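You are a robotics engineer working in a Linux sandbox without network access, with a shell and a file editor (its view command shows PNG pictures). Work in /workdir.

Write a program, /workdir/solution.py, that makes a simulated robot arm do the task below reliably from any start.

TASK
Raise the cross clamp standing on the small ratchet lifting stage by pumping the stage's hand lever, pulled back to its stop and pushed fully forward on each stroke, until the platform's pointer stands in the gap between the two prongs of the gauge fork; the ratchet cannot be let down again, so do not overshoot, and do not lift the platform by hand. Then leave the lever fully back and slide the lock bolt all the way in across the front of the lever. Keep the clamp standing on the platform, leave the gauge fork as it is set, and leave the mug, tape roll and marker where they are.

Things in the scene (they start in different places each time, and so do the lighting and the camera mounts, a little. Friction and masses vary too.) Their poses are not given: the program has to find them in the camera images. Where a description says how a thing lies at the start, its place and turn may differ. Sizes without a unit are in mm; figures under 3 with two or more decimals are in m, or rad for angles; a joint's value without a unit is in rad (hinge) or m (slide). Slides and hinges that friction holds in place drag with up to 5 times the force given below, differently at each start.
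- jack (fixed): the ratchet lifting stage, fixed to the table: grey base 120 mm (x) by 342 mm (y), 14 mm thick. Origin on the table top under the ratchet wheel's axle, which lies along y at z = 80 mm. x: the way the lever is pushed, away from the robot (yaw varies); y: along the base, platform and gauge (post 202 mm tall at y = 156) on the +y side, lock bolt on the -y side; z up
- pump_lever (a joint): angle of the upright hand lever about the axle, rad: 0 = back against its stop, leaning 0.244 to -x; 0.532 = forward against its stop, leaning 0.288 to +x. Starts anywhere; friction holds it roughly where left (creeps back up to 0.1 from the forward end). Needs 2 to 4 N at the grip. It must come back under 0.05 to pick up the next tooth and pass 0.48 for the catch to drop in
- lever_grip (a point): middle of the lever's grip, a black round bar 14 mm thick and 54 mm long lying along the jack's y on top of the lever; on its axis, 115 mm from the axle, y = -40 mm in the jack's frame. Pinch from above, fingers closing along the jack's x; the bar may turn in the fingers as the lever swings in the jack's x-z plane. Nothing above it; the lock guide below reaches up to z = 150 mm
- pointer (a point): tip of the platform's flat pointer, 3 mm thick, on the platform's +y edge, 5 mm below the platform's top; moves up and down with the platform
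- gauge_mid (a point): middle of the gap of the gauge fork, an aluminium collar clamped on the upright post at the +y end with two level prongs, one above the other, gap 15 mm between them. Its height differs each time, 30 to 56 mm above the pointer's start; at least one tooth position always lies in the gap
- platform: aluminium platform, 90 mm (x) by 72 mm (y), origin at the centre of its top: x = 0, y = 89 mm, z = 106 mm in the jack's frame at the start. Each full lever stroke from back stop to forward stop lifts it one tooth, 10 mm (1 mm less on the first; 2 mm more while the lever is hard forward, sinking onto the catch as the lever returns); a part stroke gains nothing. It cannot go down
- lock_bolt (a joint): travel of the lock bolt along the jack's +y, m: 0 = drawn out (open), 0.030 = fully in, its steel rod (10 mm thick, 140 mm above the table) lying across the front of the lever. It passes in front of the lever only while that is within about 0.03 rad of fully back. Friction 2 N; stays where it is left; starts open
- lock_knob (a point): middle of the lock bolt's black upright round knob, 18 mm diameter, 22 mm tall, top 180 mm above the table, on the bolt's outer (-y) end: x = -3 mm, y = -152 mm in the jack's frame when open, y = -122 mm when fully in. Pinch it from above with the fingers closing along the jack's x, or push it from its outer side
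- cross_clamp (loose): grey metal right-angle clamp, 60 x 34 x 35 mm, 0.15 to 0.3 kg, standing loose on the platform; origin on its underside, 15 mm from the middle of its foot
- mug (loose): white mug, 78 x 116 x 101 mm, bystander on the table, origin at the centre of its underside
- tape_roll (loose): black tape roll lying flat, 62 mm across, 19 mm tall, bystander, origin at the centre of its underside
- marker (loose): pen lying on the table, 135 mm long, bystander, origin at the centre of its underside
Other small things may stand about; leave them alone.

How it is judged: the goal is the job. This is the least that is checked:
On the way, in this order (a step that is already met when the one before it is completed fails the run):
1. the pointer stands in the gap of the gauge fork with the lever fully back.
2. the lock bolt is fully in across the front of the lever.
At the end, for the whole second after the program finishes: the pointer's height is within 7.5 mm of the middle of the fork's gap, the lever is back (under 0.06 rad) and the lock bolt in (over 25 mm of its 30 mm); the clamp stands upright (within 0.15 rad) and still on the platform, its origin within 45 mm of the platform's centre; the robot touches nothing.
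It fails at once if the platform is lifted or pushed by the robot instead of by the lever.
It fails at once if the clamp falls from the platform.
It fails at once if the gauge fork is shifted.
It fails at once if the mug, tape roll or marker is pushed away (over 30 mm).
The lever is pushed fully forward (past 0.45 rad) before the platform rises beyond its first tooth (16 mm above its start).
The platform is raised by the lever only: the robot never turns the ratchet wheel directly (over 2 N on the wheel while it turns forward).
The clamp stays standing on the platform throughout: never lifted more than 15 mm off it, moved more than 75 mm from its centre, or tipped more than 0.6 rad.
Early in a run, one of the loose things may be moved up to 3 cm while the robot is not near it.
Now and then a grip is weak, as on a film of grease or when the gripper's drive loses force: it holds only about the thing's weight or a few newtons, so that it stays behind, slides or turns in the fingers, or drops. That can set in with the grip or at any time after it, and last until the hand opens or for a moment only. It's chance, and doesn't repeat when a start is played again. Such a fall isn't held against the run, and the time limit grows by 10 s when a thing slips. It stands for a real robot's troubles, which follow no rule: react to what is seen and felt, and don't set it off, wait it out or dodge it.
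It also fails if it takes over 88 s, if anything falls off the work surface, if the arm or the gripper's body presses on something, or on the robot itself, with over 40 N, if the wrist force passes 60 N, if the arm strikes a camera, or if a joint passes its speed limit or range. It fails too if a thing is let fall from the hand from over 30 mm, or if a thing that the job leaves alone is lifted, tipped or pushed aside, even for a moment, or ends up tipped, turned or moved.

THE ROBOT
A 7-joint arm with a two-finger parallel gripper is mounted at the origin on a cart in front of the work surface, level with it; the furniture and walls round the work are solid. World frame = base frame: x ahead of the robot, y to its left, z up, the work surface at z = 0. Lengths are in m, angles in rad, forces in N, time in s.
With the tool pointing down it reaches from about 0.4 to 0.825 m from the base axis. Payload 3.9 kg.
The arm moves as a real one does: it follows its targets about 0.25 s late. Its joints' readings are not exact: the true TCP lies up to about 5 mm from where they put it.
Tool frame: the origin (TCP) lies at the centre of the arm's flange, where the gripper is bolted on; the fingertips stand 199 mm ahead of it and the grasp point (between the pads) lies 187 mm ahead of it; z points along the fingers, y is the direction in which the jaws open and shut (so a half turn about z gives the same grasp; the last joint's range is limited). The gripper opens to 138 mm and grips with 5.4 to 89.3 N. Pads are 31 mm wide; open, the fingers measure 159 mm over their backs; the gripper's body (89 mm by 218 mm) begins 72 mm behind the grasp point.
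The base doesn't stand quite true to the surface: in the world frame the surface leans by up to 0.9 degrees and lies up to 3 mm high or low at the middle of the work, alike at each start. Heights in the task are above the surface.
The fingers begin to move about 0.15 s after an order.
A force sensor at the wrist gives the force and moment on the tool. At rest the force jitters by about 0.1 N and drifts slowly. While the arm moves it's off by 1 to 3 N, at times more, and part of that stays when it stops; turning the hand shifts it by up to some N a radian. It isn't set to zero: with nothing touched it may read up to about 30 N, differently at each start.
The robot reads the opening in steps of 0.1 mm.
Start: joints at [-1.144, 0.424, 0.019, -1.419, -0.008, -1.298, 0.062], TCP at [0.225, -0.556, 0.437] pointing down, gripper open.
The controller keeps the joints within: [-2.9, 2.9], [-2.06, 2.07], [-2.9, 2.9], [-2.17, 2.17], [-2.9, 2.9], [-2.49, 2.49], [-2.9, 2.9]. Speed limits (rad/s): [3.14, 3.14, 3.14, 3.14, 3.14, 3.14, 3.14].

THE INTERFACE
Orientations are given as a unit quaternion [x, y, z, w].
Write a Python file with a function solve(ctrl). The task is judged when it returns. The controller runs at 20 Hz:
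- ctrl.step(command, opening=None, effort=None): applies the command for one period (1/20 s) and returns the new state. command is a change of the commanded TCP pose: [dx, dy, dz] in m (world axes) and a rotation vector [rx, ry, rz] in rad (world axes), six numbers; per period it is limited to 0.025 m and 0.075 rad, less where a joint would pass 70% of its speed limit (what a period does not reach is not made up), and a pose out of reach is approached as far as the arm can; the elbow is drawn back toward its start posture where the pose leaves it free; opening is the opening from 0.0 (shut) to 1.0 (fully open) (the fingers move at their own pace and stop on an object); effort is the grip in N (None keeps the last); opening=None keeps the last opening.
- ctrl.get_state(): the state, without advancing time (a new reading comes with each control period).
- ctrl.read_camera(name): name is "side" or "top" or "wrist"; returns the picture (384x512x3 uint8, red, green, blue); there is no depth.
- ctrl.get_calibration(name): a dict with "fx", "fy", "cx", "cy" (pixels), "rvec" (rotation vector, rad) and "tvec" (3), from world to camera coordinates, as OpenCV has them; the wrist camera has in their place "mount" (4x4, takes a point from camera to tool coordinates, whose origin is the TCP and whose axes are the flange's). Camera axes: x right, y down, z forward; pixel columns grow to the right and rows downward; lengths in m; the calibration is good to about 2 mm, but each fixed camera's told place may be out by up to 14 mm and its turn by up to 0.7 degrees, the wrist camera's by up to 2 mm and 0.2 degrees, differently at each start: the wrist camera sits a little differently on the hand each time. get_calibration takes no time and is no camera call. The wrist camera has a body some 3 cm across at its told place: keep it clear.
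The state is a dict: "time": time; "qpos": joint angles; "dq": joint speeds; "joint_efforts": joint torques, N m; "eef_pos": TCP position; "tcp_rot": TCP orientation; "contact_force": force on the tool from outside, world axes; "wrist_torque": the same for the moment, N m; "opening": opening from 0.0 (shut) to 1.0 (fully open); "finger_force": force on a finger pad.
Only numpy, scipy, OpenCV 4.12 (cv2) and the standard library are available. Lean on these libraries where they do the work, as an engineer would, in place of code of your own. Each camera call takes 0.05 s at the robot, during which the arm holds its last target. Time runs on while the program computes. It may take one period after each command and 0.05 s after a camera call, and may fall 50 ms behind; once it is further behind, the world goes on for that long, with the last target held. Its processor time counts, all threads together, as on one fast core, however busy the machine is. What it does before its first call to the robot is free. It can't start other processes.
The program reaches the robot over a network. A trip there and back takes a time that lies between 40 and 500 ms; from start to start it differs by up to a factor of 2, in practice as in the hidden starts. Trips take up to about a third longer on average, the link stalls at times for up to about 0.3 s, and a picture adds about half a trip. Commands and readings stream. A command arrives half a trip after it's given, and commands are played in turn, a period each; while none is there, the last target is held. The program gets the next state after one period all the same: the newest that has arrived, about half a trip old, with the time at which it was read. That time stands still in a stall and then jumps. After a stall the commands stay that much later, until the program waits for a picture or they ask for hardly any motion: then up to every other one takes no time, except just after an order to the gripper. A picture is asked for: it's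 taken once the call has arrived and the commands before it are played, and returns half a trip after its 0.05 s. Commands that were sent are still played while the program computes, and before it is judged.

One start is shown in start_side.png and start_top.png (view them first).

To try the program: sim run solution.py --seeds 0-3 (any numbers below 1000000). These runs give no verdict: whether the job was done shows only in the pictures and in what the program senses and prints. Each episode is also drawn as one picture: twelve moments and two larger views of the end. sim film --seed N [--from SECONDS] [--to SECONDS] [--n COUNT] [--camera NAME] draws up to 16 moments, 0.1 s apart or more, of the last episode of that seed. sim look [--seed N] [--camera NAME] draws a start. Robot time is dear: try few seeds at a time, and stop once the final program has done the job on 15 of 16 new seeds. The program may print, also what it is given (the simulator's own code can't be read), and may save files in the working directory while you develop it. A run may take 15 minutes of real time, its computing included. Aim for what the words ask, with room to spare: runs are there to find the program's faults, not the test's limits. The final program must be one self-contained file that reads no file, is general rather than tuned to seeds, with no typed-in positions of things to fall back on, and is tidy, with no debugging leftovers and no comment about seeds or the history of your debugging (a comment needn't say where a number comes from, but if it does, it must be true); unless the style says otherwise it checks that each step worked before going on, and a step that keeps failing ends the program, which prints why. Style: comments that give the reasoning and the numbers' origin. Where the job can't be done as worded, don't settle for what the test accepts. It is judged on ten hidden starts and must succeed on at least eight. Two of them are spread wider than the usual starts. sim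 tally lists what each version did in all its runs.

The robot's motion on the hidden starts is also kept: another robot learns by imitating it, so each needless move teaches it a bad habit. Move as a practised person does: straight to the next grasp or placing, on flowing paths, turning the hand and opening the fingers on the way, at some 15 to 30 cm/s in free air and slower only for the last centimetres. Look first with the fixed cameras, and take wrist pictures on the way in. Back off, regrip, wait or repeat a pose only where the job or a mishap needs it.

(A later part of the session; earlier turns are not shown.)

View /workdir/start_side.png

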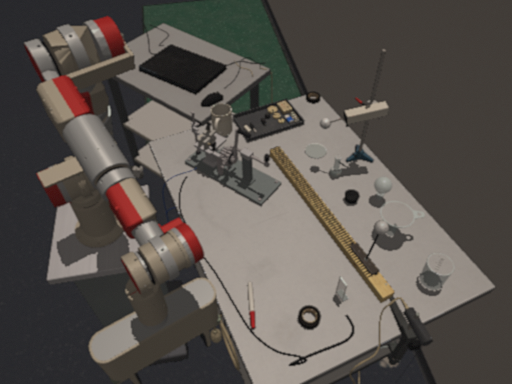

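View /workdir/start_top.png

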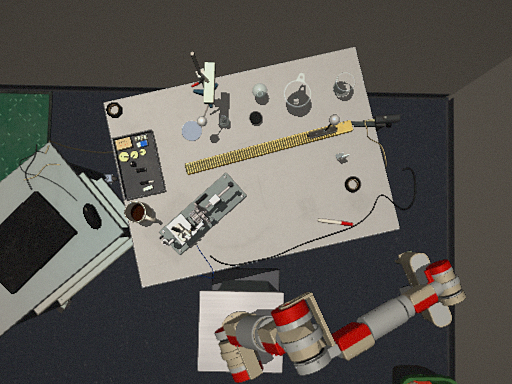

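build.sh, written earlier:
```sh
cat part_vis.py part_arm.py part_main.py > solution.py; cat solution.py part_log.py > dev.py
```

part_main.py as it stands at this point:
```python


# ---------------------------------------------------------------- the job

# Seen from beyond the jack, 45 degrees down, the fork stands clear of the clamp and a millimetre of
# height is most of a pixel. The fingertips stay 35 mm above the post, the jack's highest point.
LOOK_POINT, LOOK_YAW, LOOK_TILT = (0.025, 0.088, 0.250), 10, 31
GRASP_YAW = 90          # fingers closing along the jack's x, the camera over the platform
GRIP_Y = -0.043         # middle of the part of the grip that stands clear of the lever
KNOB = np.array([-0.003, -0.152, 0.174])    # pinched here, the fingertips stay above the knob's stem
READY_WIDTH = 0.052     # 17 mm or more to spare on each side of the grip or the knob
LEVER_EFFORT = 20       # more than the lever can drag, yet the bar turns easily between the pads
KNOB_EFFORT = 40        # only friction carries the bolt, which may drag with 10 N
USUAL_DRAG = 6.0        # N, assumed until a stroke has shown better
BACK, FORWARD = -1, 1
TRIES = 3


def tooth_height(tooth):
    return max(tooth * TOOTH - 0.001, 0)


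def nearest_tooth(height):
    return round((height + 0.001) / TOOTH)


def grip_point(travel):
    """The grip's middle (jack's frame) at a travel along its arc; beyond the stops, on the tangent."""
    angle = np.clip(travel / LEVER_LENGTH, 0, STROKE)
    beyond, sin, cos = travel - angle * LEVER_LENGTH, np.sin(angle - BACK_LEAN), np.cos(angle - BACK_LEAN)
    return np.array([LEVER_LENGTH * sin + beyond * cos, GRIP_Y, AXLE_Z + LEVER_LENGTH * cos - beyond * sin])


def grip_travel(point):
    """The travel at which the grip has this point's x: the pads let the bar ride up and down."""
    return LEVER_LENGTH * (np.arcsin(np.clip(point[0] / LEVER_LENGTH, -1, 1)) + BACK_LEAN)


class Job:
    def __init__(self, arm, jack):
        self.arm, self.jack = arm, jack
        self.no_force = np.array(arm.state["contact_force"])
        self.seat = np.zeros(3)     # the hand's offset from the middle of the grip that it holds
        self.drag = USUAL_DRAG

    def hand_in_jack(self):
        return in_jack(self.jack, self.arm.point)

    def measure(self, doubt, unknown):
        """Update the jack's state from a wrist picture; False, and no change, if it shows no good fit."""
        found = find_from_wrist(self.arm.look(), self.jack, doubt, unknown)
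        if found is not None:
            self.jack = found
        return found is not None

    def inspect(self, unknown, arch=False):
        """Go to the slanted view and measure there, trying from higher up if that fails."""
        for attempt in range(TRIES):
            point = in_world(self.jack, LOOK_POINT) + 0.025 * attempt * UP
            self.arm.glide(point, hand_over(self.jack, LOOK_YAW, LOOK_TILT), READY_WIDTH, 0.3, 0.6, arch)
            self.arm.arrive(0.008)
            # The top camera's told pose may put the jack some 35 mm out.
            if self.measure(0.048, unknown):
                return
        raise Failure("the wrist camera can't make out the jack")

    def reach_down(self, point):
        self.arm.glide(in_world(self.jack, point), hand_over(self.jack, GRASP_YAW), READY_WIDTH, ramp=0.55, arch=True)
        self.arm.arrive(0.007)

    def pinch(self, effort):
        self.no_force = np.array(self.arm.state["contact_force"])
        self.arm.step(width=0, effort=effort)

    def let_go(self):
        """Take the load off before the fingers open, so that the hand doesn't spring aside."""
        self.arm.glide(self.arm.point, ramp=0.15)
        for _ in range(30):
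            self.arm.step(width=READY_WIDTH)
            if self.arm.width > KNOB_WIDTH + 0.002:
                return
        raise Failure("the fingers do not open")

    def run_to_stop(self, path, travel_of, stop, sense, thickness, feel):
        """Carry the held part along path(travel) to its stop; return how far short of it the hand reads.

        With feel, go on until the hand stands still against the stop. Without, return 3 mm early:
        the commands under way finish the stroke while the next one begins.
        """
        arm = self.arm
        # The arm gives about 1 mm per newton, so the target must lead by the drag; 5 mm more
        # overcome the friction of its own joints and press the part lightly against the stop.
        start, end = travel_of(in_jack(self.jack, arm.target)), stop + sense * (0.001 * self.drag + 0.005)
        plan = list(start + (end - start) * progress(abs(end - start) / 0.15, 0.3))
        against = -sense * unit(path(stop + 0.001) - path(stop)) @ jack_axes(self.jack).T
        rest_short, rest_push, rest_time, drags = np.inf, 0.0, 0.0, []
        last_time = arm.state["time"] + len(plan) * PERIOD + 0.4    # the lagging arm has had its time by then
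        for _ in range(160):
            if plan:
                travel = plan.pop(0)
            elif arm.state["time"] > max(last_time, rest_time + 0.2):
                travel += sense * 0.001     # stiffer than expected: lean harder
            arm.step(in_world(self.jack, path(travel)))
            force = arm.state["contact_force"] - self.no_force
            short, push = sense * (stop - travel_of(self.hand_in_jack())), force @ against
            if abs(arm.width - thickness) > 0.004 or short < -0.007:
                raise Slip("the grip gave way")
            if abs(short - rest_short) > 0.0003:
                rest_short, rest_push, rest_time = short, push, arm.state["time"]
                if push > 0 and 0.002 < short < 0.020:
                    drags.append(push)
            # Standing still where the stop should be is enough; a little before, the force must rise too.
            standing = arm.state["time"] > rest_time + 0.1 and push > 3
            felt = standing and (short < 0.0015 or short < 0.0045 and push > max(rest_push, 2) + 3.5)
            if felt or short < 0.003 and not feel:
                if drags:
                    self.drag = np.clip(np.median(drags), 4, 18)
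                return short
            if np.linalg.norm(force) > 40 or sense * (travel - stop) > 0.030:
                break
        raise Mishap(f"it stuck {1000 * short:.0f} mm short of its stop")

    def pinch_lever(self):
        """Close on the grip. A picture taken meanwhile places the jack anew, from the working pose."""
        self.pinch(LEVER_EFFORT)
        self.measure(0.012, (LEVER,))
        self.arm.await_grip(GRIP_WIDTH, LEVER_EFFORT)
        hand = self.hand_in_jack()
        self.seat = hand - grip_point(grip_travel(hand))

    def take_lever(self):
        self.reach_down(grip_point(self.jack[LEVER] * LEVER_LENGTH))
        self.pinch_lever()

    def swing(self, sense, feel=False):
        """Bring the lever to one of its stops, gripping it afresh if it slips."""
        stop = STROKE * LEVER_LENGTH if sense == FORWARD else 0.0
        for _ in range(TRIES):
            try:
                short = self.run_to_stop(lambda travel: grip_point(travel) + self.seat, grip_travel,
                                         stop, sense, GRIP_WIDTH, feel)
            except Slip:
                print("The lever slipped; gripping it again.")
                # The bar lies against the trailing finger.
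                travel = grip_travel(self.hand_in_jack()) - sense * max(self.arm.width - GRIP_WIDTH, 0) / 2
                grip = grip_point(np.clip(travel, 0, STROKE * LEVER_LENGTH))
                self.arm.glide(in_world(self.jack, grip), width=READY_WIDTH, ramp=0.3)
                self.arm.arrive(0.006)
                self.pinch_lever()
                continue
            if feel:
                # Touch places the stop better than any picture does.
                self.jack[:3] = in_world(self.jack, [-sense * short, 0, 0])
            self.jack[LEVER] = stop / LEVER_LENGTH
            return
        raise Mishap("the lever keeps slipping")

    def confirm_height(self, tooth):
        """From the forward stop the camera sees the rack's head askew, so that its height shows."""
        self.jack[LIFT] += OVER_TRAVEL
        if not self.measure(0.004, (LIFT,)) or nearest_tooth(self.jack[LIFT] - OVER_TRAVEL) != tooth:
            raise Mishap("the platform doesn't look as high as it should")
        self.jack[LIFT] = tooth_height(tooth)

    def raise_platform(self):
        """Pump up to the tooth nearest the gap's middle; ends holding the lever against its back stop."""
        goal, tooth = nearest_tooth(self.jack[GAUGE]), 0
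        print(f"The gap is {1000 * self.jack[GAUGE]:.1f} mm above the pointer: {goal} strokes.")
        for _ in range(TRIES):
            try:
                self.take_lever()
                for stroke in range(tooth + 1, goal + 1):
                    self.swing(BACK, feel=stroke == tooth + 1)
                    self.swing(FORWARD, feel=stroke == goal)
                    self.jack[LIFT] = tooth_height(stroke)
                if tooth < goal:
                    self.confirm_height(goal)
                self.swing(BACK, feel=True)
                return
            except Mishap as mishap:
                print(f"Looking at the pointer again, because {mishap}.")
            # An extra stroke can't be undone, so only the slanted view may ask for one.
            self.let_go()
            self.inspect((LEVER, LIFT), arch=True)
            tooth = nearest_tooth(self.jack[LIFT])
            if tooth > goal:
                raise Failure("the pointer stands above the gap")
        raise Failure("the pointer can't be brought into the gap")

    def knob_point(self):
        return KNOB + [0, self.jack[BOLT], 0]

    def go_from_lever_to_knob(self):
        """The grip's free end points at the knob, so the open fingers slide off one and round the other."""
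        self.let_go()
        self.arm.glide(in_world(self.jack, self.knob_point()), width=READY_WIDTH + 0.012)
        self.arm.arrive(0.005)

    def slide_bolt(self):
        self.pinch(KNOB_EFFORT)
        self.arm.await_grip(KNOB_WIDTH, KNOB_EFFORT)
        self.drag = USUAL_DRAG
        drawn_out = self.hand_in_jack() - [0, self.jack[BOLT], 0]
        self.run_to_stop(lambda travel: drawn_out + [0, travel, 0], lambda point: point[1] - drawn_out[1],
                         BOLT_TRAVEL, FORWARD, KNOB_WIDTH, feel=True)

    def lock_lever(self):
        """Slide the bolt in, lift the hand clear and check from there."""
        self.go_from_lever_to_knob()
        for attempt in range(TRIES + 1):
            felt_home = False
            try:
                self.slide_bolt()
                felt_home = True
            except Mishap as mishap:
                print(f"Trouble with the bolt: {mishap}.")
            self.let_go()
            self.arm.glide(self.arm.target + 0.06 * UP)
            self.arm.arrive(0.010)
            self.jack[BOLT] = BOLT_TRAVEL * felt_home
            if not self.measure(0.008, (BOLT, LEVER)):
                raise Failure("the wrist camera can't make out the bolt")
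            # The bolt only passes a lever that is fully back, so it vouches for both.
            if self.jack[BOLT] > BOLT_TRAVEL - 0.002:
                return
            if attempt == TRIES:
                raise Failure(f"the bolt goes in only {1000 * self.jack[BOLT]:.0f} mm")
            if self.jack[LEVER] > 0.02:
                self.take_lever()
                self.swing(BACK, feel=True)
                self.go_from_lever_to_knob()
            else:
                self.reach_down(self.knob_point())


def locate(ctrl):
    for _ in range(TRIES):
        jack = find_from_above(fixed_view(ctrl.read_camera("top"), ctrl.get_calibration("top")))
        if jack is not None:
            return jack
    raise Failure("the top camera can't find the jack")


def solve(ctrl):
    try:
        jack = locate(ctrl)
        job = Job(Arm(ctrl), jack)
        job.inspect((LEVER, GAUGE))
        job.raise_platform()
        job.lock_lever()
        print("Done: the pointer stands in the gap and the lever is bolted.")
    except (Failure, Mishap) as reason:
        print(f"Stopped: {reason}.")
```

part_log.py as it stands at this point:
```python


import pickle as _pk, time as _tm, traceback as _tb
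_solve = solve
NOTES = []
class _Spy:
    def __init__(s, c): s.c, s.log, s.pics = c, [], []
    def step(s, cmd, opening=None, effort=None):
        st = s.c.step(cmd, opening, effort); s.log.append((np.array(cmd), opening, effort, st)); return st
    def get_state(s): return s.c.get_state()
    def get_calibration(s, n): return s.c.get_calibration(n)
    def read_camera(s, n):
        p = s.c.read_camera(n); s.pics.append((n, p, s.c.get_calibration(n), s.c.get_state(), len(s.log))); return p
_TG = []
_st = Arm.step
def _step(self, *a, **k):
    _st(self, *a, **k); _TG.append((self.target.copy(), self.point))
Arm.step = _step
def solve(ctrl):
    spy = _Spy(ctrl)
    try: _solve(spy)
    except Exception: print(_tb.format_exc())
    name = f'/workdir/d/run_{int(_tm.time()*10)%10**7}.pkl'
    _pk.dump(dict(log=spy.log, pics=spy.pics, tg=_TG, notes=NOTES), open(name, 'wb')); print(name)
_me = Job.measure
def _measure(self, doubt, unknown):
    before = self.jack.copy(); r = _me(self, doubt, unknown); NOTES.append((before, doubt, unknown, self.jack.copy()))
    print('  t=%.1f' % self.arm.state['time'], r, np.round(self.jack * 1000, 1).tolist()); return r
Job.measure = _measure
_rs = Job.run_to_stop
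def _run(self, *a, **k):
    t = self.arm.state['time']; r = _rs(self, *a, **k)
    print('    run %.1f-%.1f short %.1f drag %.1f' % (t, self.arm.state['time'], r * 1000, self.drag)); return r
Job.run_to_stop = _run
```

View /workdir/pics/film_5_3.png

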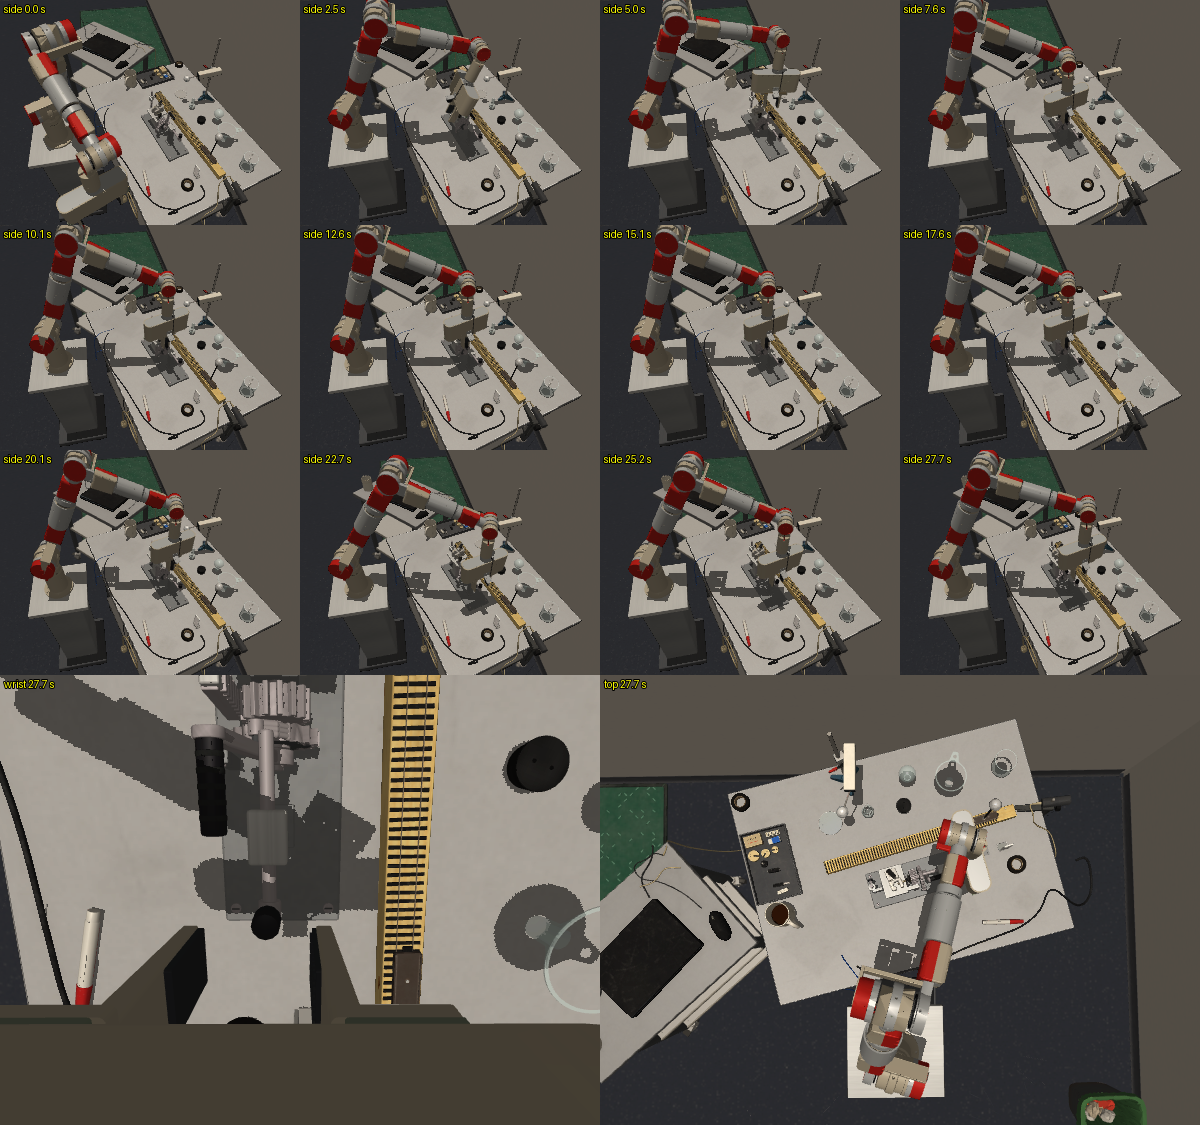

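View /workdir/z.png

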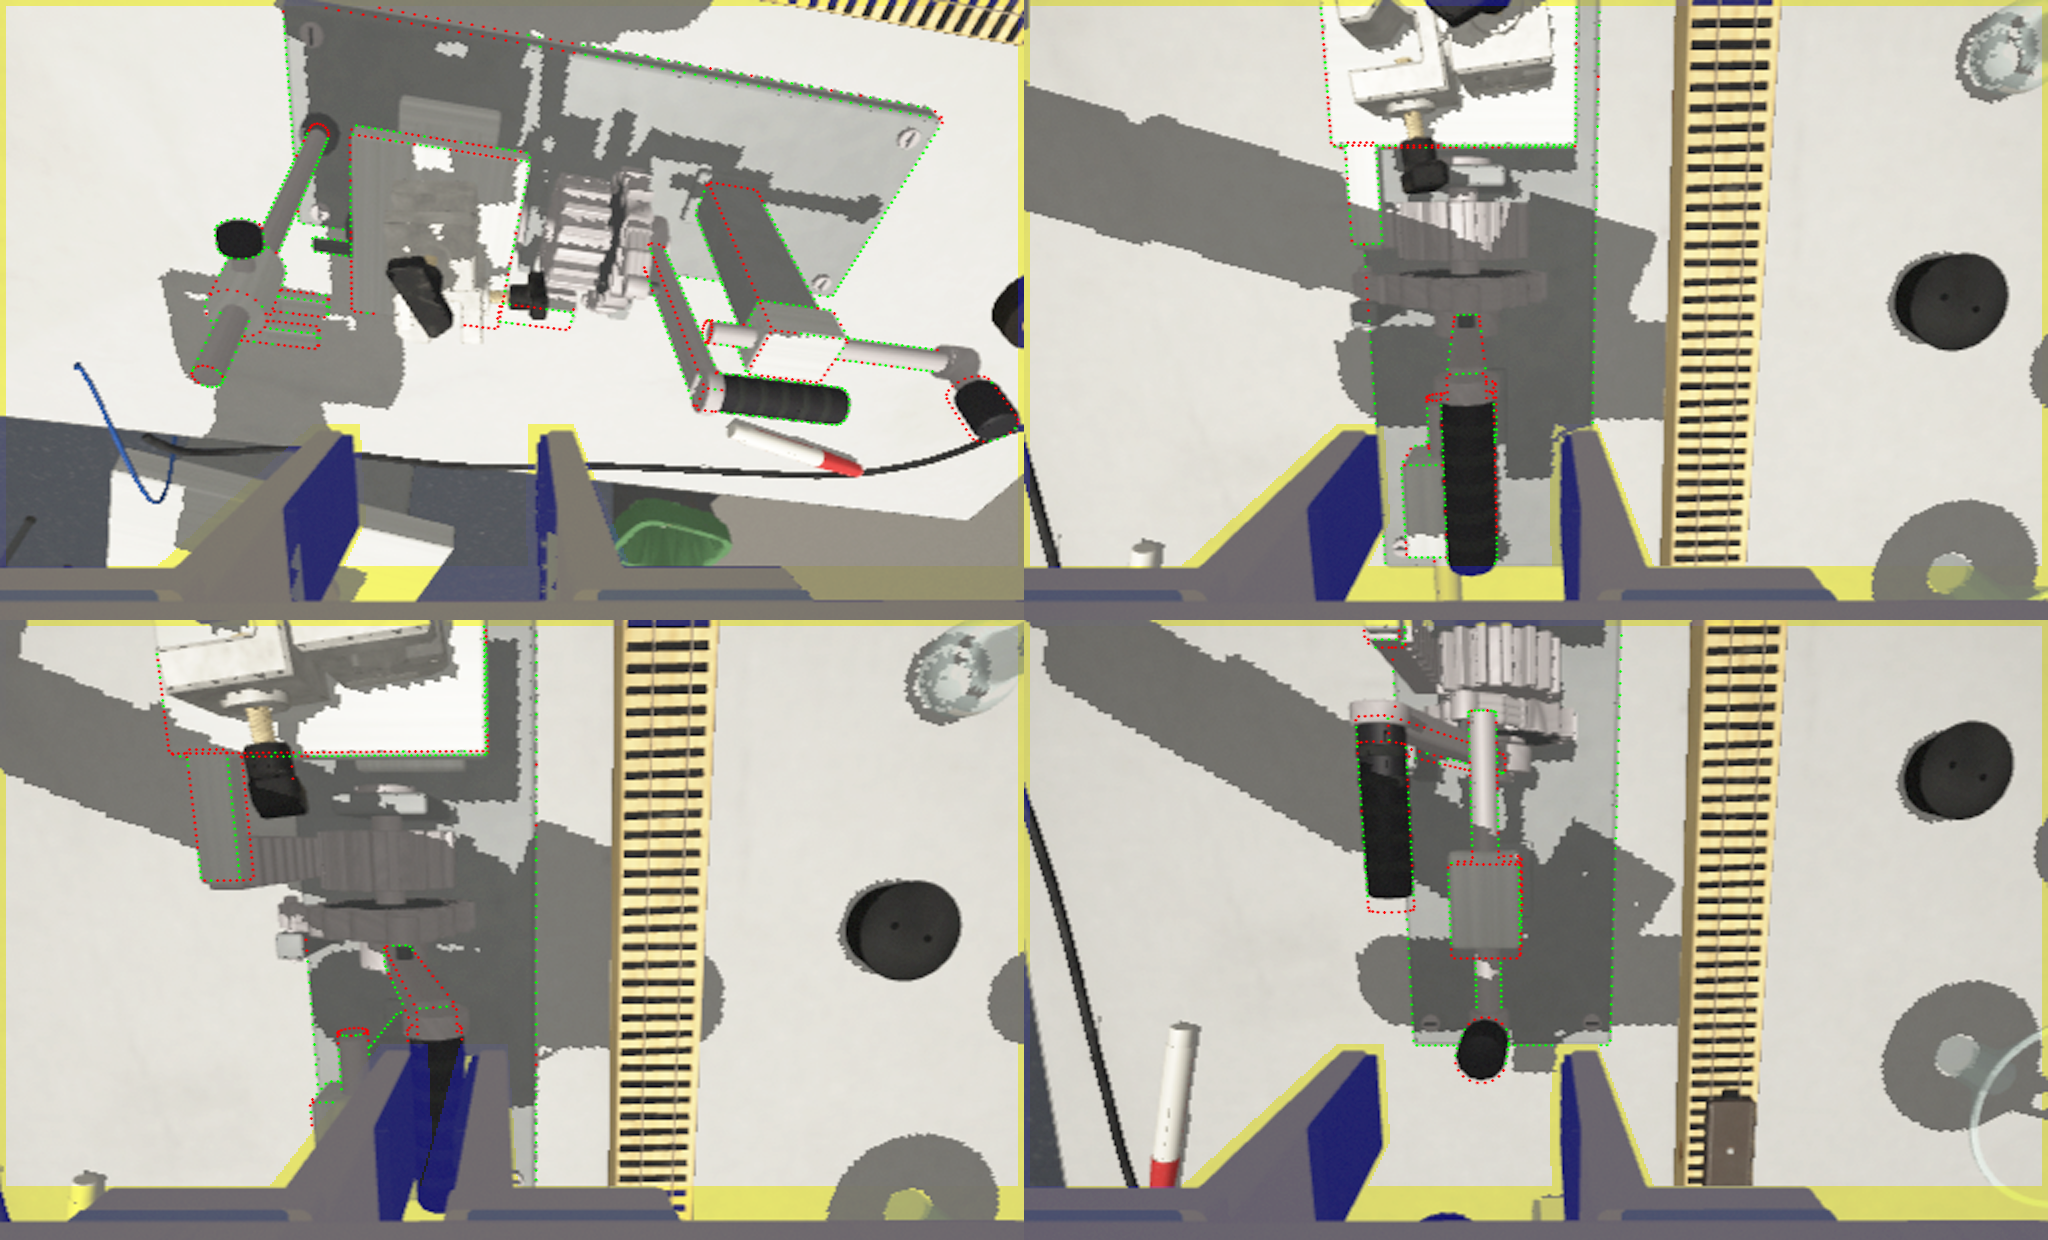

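```bash
cd /workdir; python3 - <<'E'
s=open('part_main.py').read()
s=s.replace("        self.drag = USUAL_DRAG\n\n","        self.drag = {BACK: USUAL_DRAG, FORWARD: USUAL_DRAG}\n\n")
s=s.replace("        self.drag = USUAL_DRAG\n        drawn","        self.drag[FORWARD] = USUAL_DRAG\n        drawn")
s=s.replace("0.001 * self.drag + 0.005","0.001 * self.drag[sense] + 0.0055").replace("self.drag = np.clip","self.drag[sense] = np.clip").replace("drag; 5 mm more","drag; 5.5 mm more")
open('part_main.py','w').write(s)
s=open('part_log.py').read()
s=s.replace("r * 1000, self.drag)","r * 1000, self.drag[a[3]])")
open('part_log.py','w').write(s)
E
sh build.sh; sim run dev.py --seeds 20,23,74,77 | grep -v '  run '
```

```text
seed 20: ran (30.85 s, 0.76 s of it while the program computed)
  peaks (forces smoothed over 0.04 s; joint_speed as a share of its limit): {'wrist_N': 34.12, 'joint_speed': 0.55}
  printed:
      t=4.1 True [463.3, 56.7, -3.3, 9.2, 11.5, 636.6, 395.0, 0.0, 45.4, 0.0]
    The gap is 45.4 mm above the pointer: 5 strokes.
      t=7.1 True [466.5, 57.8, -3.2, 19.1, 7.2, 645.7, 401.1, 0.0, 45.4, 0.0]
      t=20.9 True [467.9, 55.1, -8.6, 20.7, 1.3, 631.7, 532.0, 54.9, 45.4, 0.0]
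      t=29.3 True [467.6, 56.6, -1.3, 4.6, -0.5, 644.2, -3.3, 49.0, 45.4, 28.6]
    Done: the pointer stands in the gap and the lever is bolted.
    /workdir/d/run_2193105.pkl
seed 23: ran (46.63 s, 0.34 s of it while the program computed)
  peaks (forces smoothed over 0.04 s; joint_speed as a share of its limit): {'wrist_N': 26.78, 'joint_speed': 0.54}
  printed:
      t=3.7 True [478.9, 35.7, -0.9, -0.6, 8.3, 299.1, 47.2, 0.0, 48.1, 0.0]
    The gap is 48.1 mm above the pointer: 5 strokes.
      t=6.3 True [481.4, 42.6, -2.6, 6.7, 2.6, 313.7, 52.2, 0.0, 48.1, 0.0]
      t=19.7 True [482.0, 41.8, -2.9, 9.9, -0.6, 310.3, 532.0, 53.7, 48.1, 0.0]
      t=28.7 True [481.7, 42.0, -2.3, -0.8, -4.9, 316.1, -3.2, 49.0, 48.1, 27.8]
      t=34.2 True [481.6, 42.2, -1.3, -1.5, -3.5, 314.5, -3.3, 49.0, 48.1, 27.9]
      t=39.7 True [481.7, 42.0, -1.4, 0.1, -3.8, 313.6, -1.4, 49.0, 48.1, 27.9]
      t=45.2 True [481.6, 41.8, -1.1, -1.7, -3.7, 314.1, -2.5, 49.0, 48.1, 27.9]
    Stopped: the bolt goes in only 28 mm.
    /workdir/d/run_2193647.pkl
seed 74: ran (24.07 s, 0.29 s of it while the program computed)
  peaks (forces smoothed over 0.04 s; joint_speed as a share of its limit): {'wrist_N': 29.78, 'joint_speed': 0.56}
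  printed:
      t=3.2 True [481.0, -167.5, -5.6, 5.3, 4.0, 718.1, 245.0, 0.0, 33.6, 0.0]
    The gap is 33.6 mm above the pointer: 3 strokes.
      t=6.3 True [483.0, -161.6, -7.1, 5.9, 3.5, 728.6, 237.9, 0.0, 33.6, 0.0]
      t=15.1 True [482.9, -162.1, -5.6, 21.8, 1.4, 723.0, 532.0, 31.1, 33.6, 0.0]
      t=22.6 True [483.8, -162.6, -1.9, 27.4, 16.6, 720.5, -3.6, 29.0, 33.6, 32.4]
    Done: the pointer stands in the gap and the lever is bolted.
    /workdir/d/run_2192889.pkl
seed 77: ran (27.74 s, 0.73 s of it while the program computed)
  peaks (forces smoothed over 0.04 s; joint_speed as a share of its limit): {'wrist_N': 27.19, 'joint_speed': 0.56}
  printed:
      t=4.0 True [475.1, 94.0, -2.8, 5.9, 6.3, 713.3, 359.3, 0.0, 48.1, 0.0]
    The gap is 48.1 mm above the pointer: 5 strokes.
      t=6.8 True [476.1, 97.3, -4.8, 23.0, 11.5, 716.8, 362.1, 0.0, 48.1, 0.0]
      t=19.0 True [474.8, 98.2, -5.1, 36.1, 14.0, 701.0, 532.0, 51.2, 48.1, 0.0]
      t=26.2 True [477.6, 95.6, 0.4, 6.6, -0.3, 715.5, -1.8, 49.0, 48.1, 28.0]
    Done: the pointer stands in the gap and the lever is bolted.
    /workdir/d/run_2193012.pkl
seed 20 drawn, picture: /workdir/pics/film_9_20.png
seed 23 drawn, picture: /workdir/pics/film_9_23.png
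seed 74 drawn, picture: /workdir/pics/film_9_74.png
seed 77 drawn, picture: /workdir/pics/film_9_77.png
4 run
```

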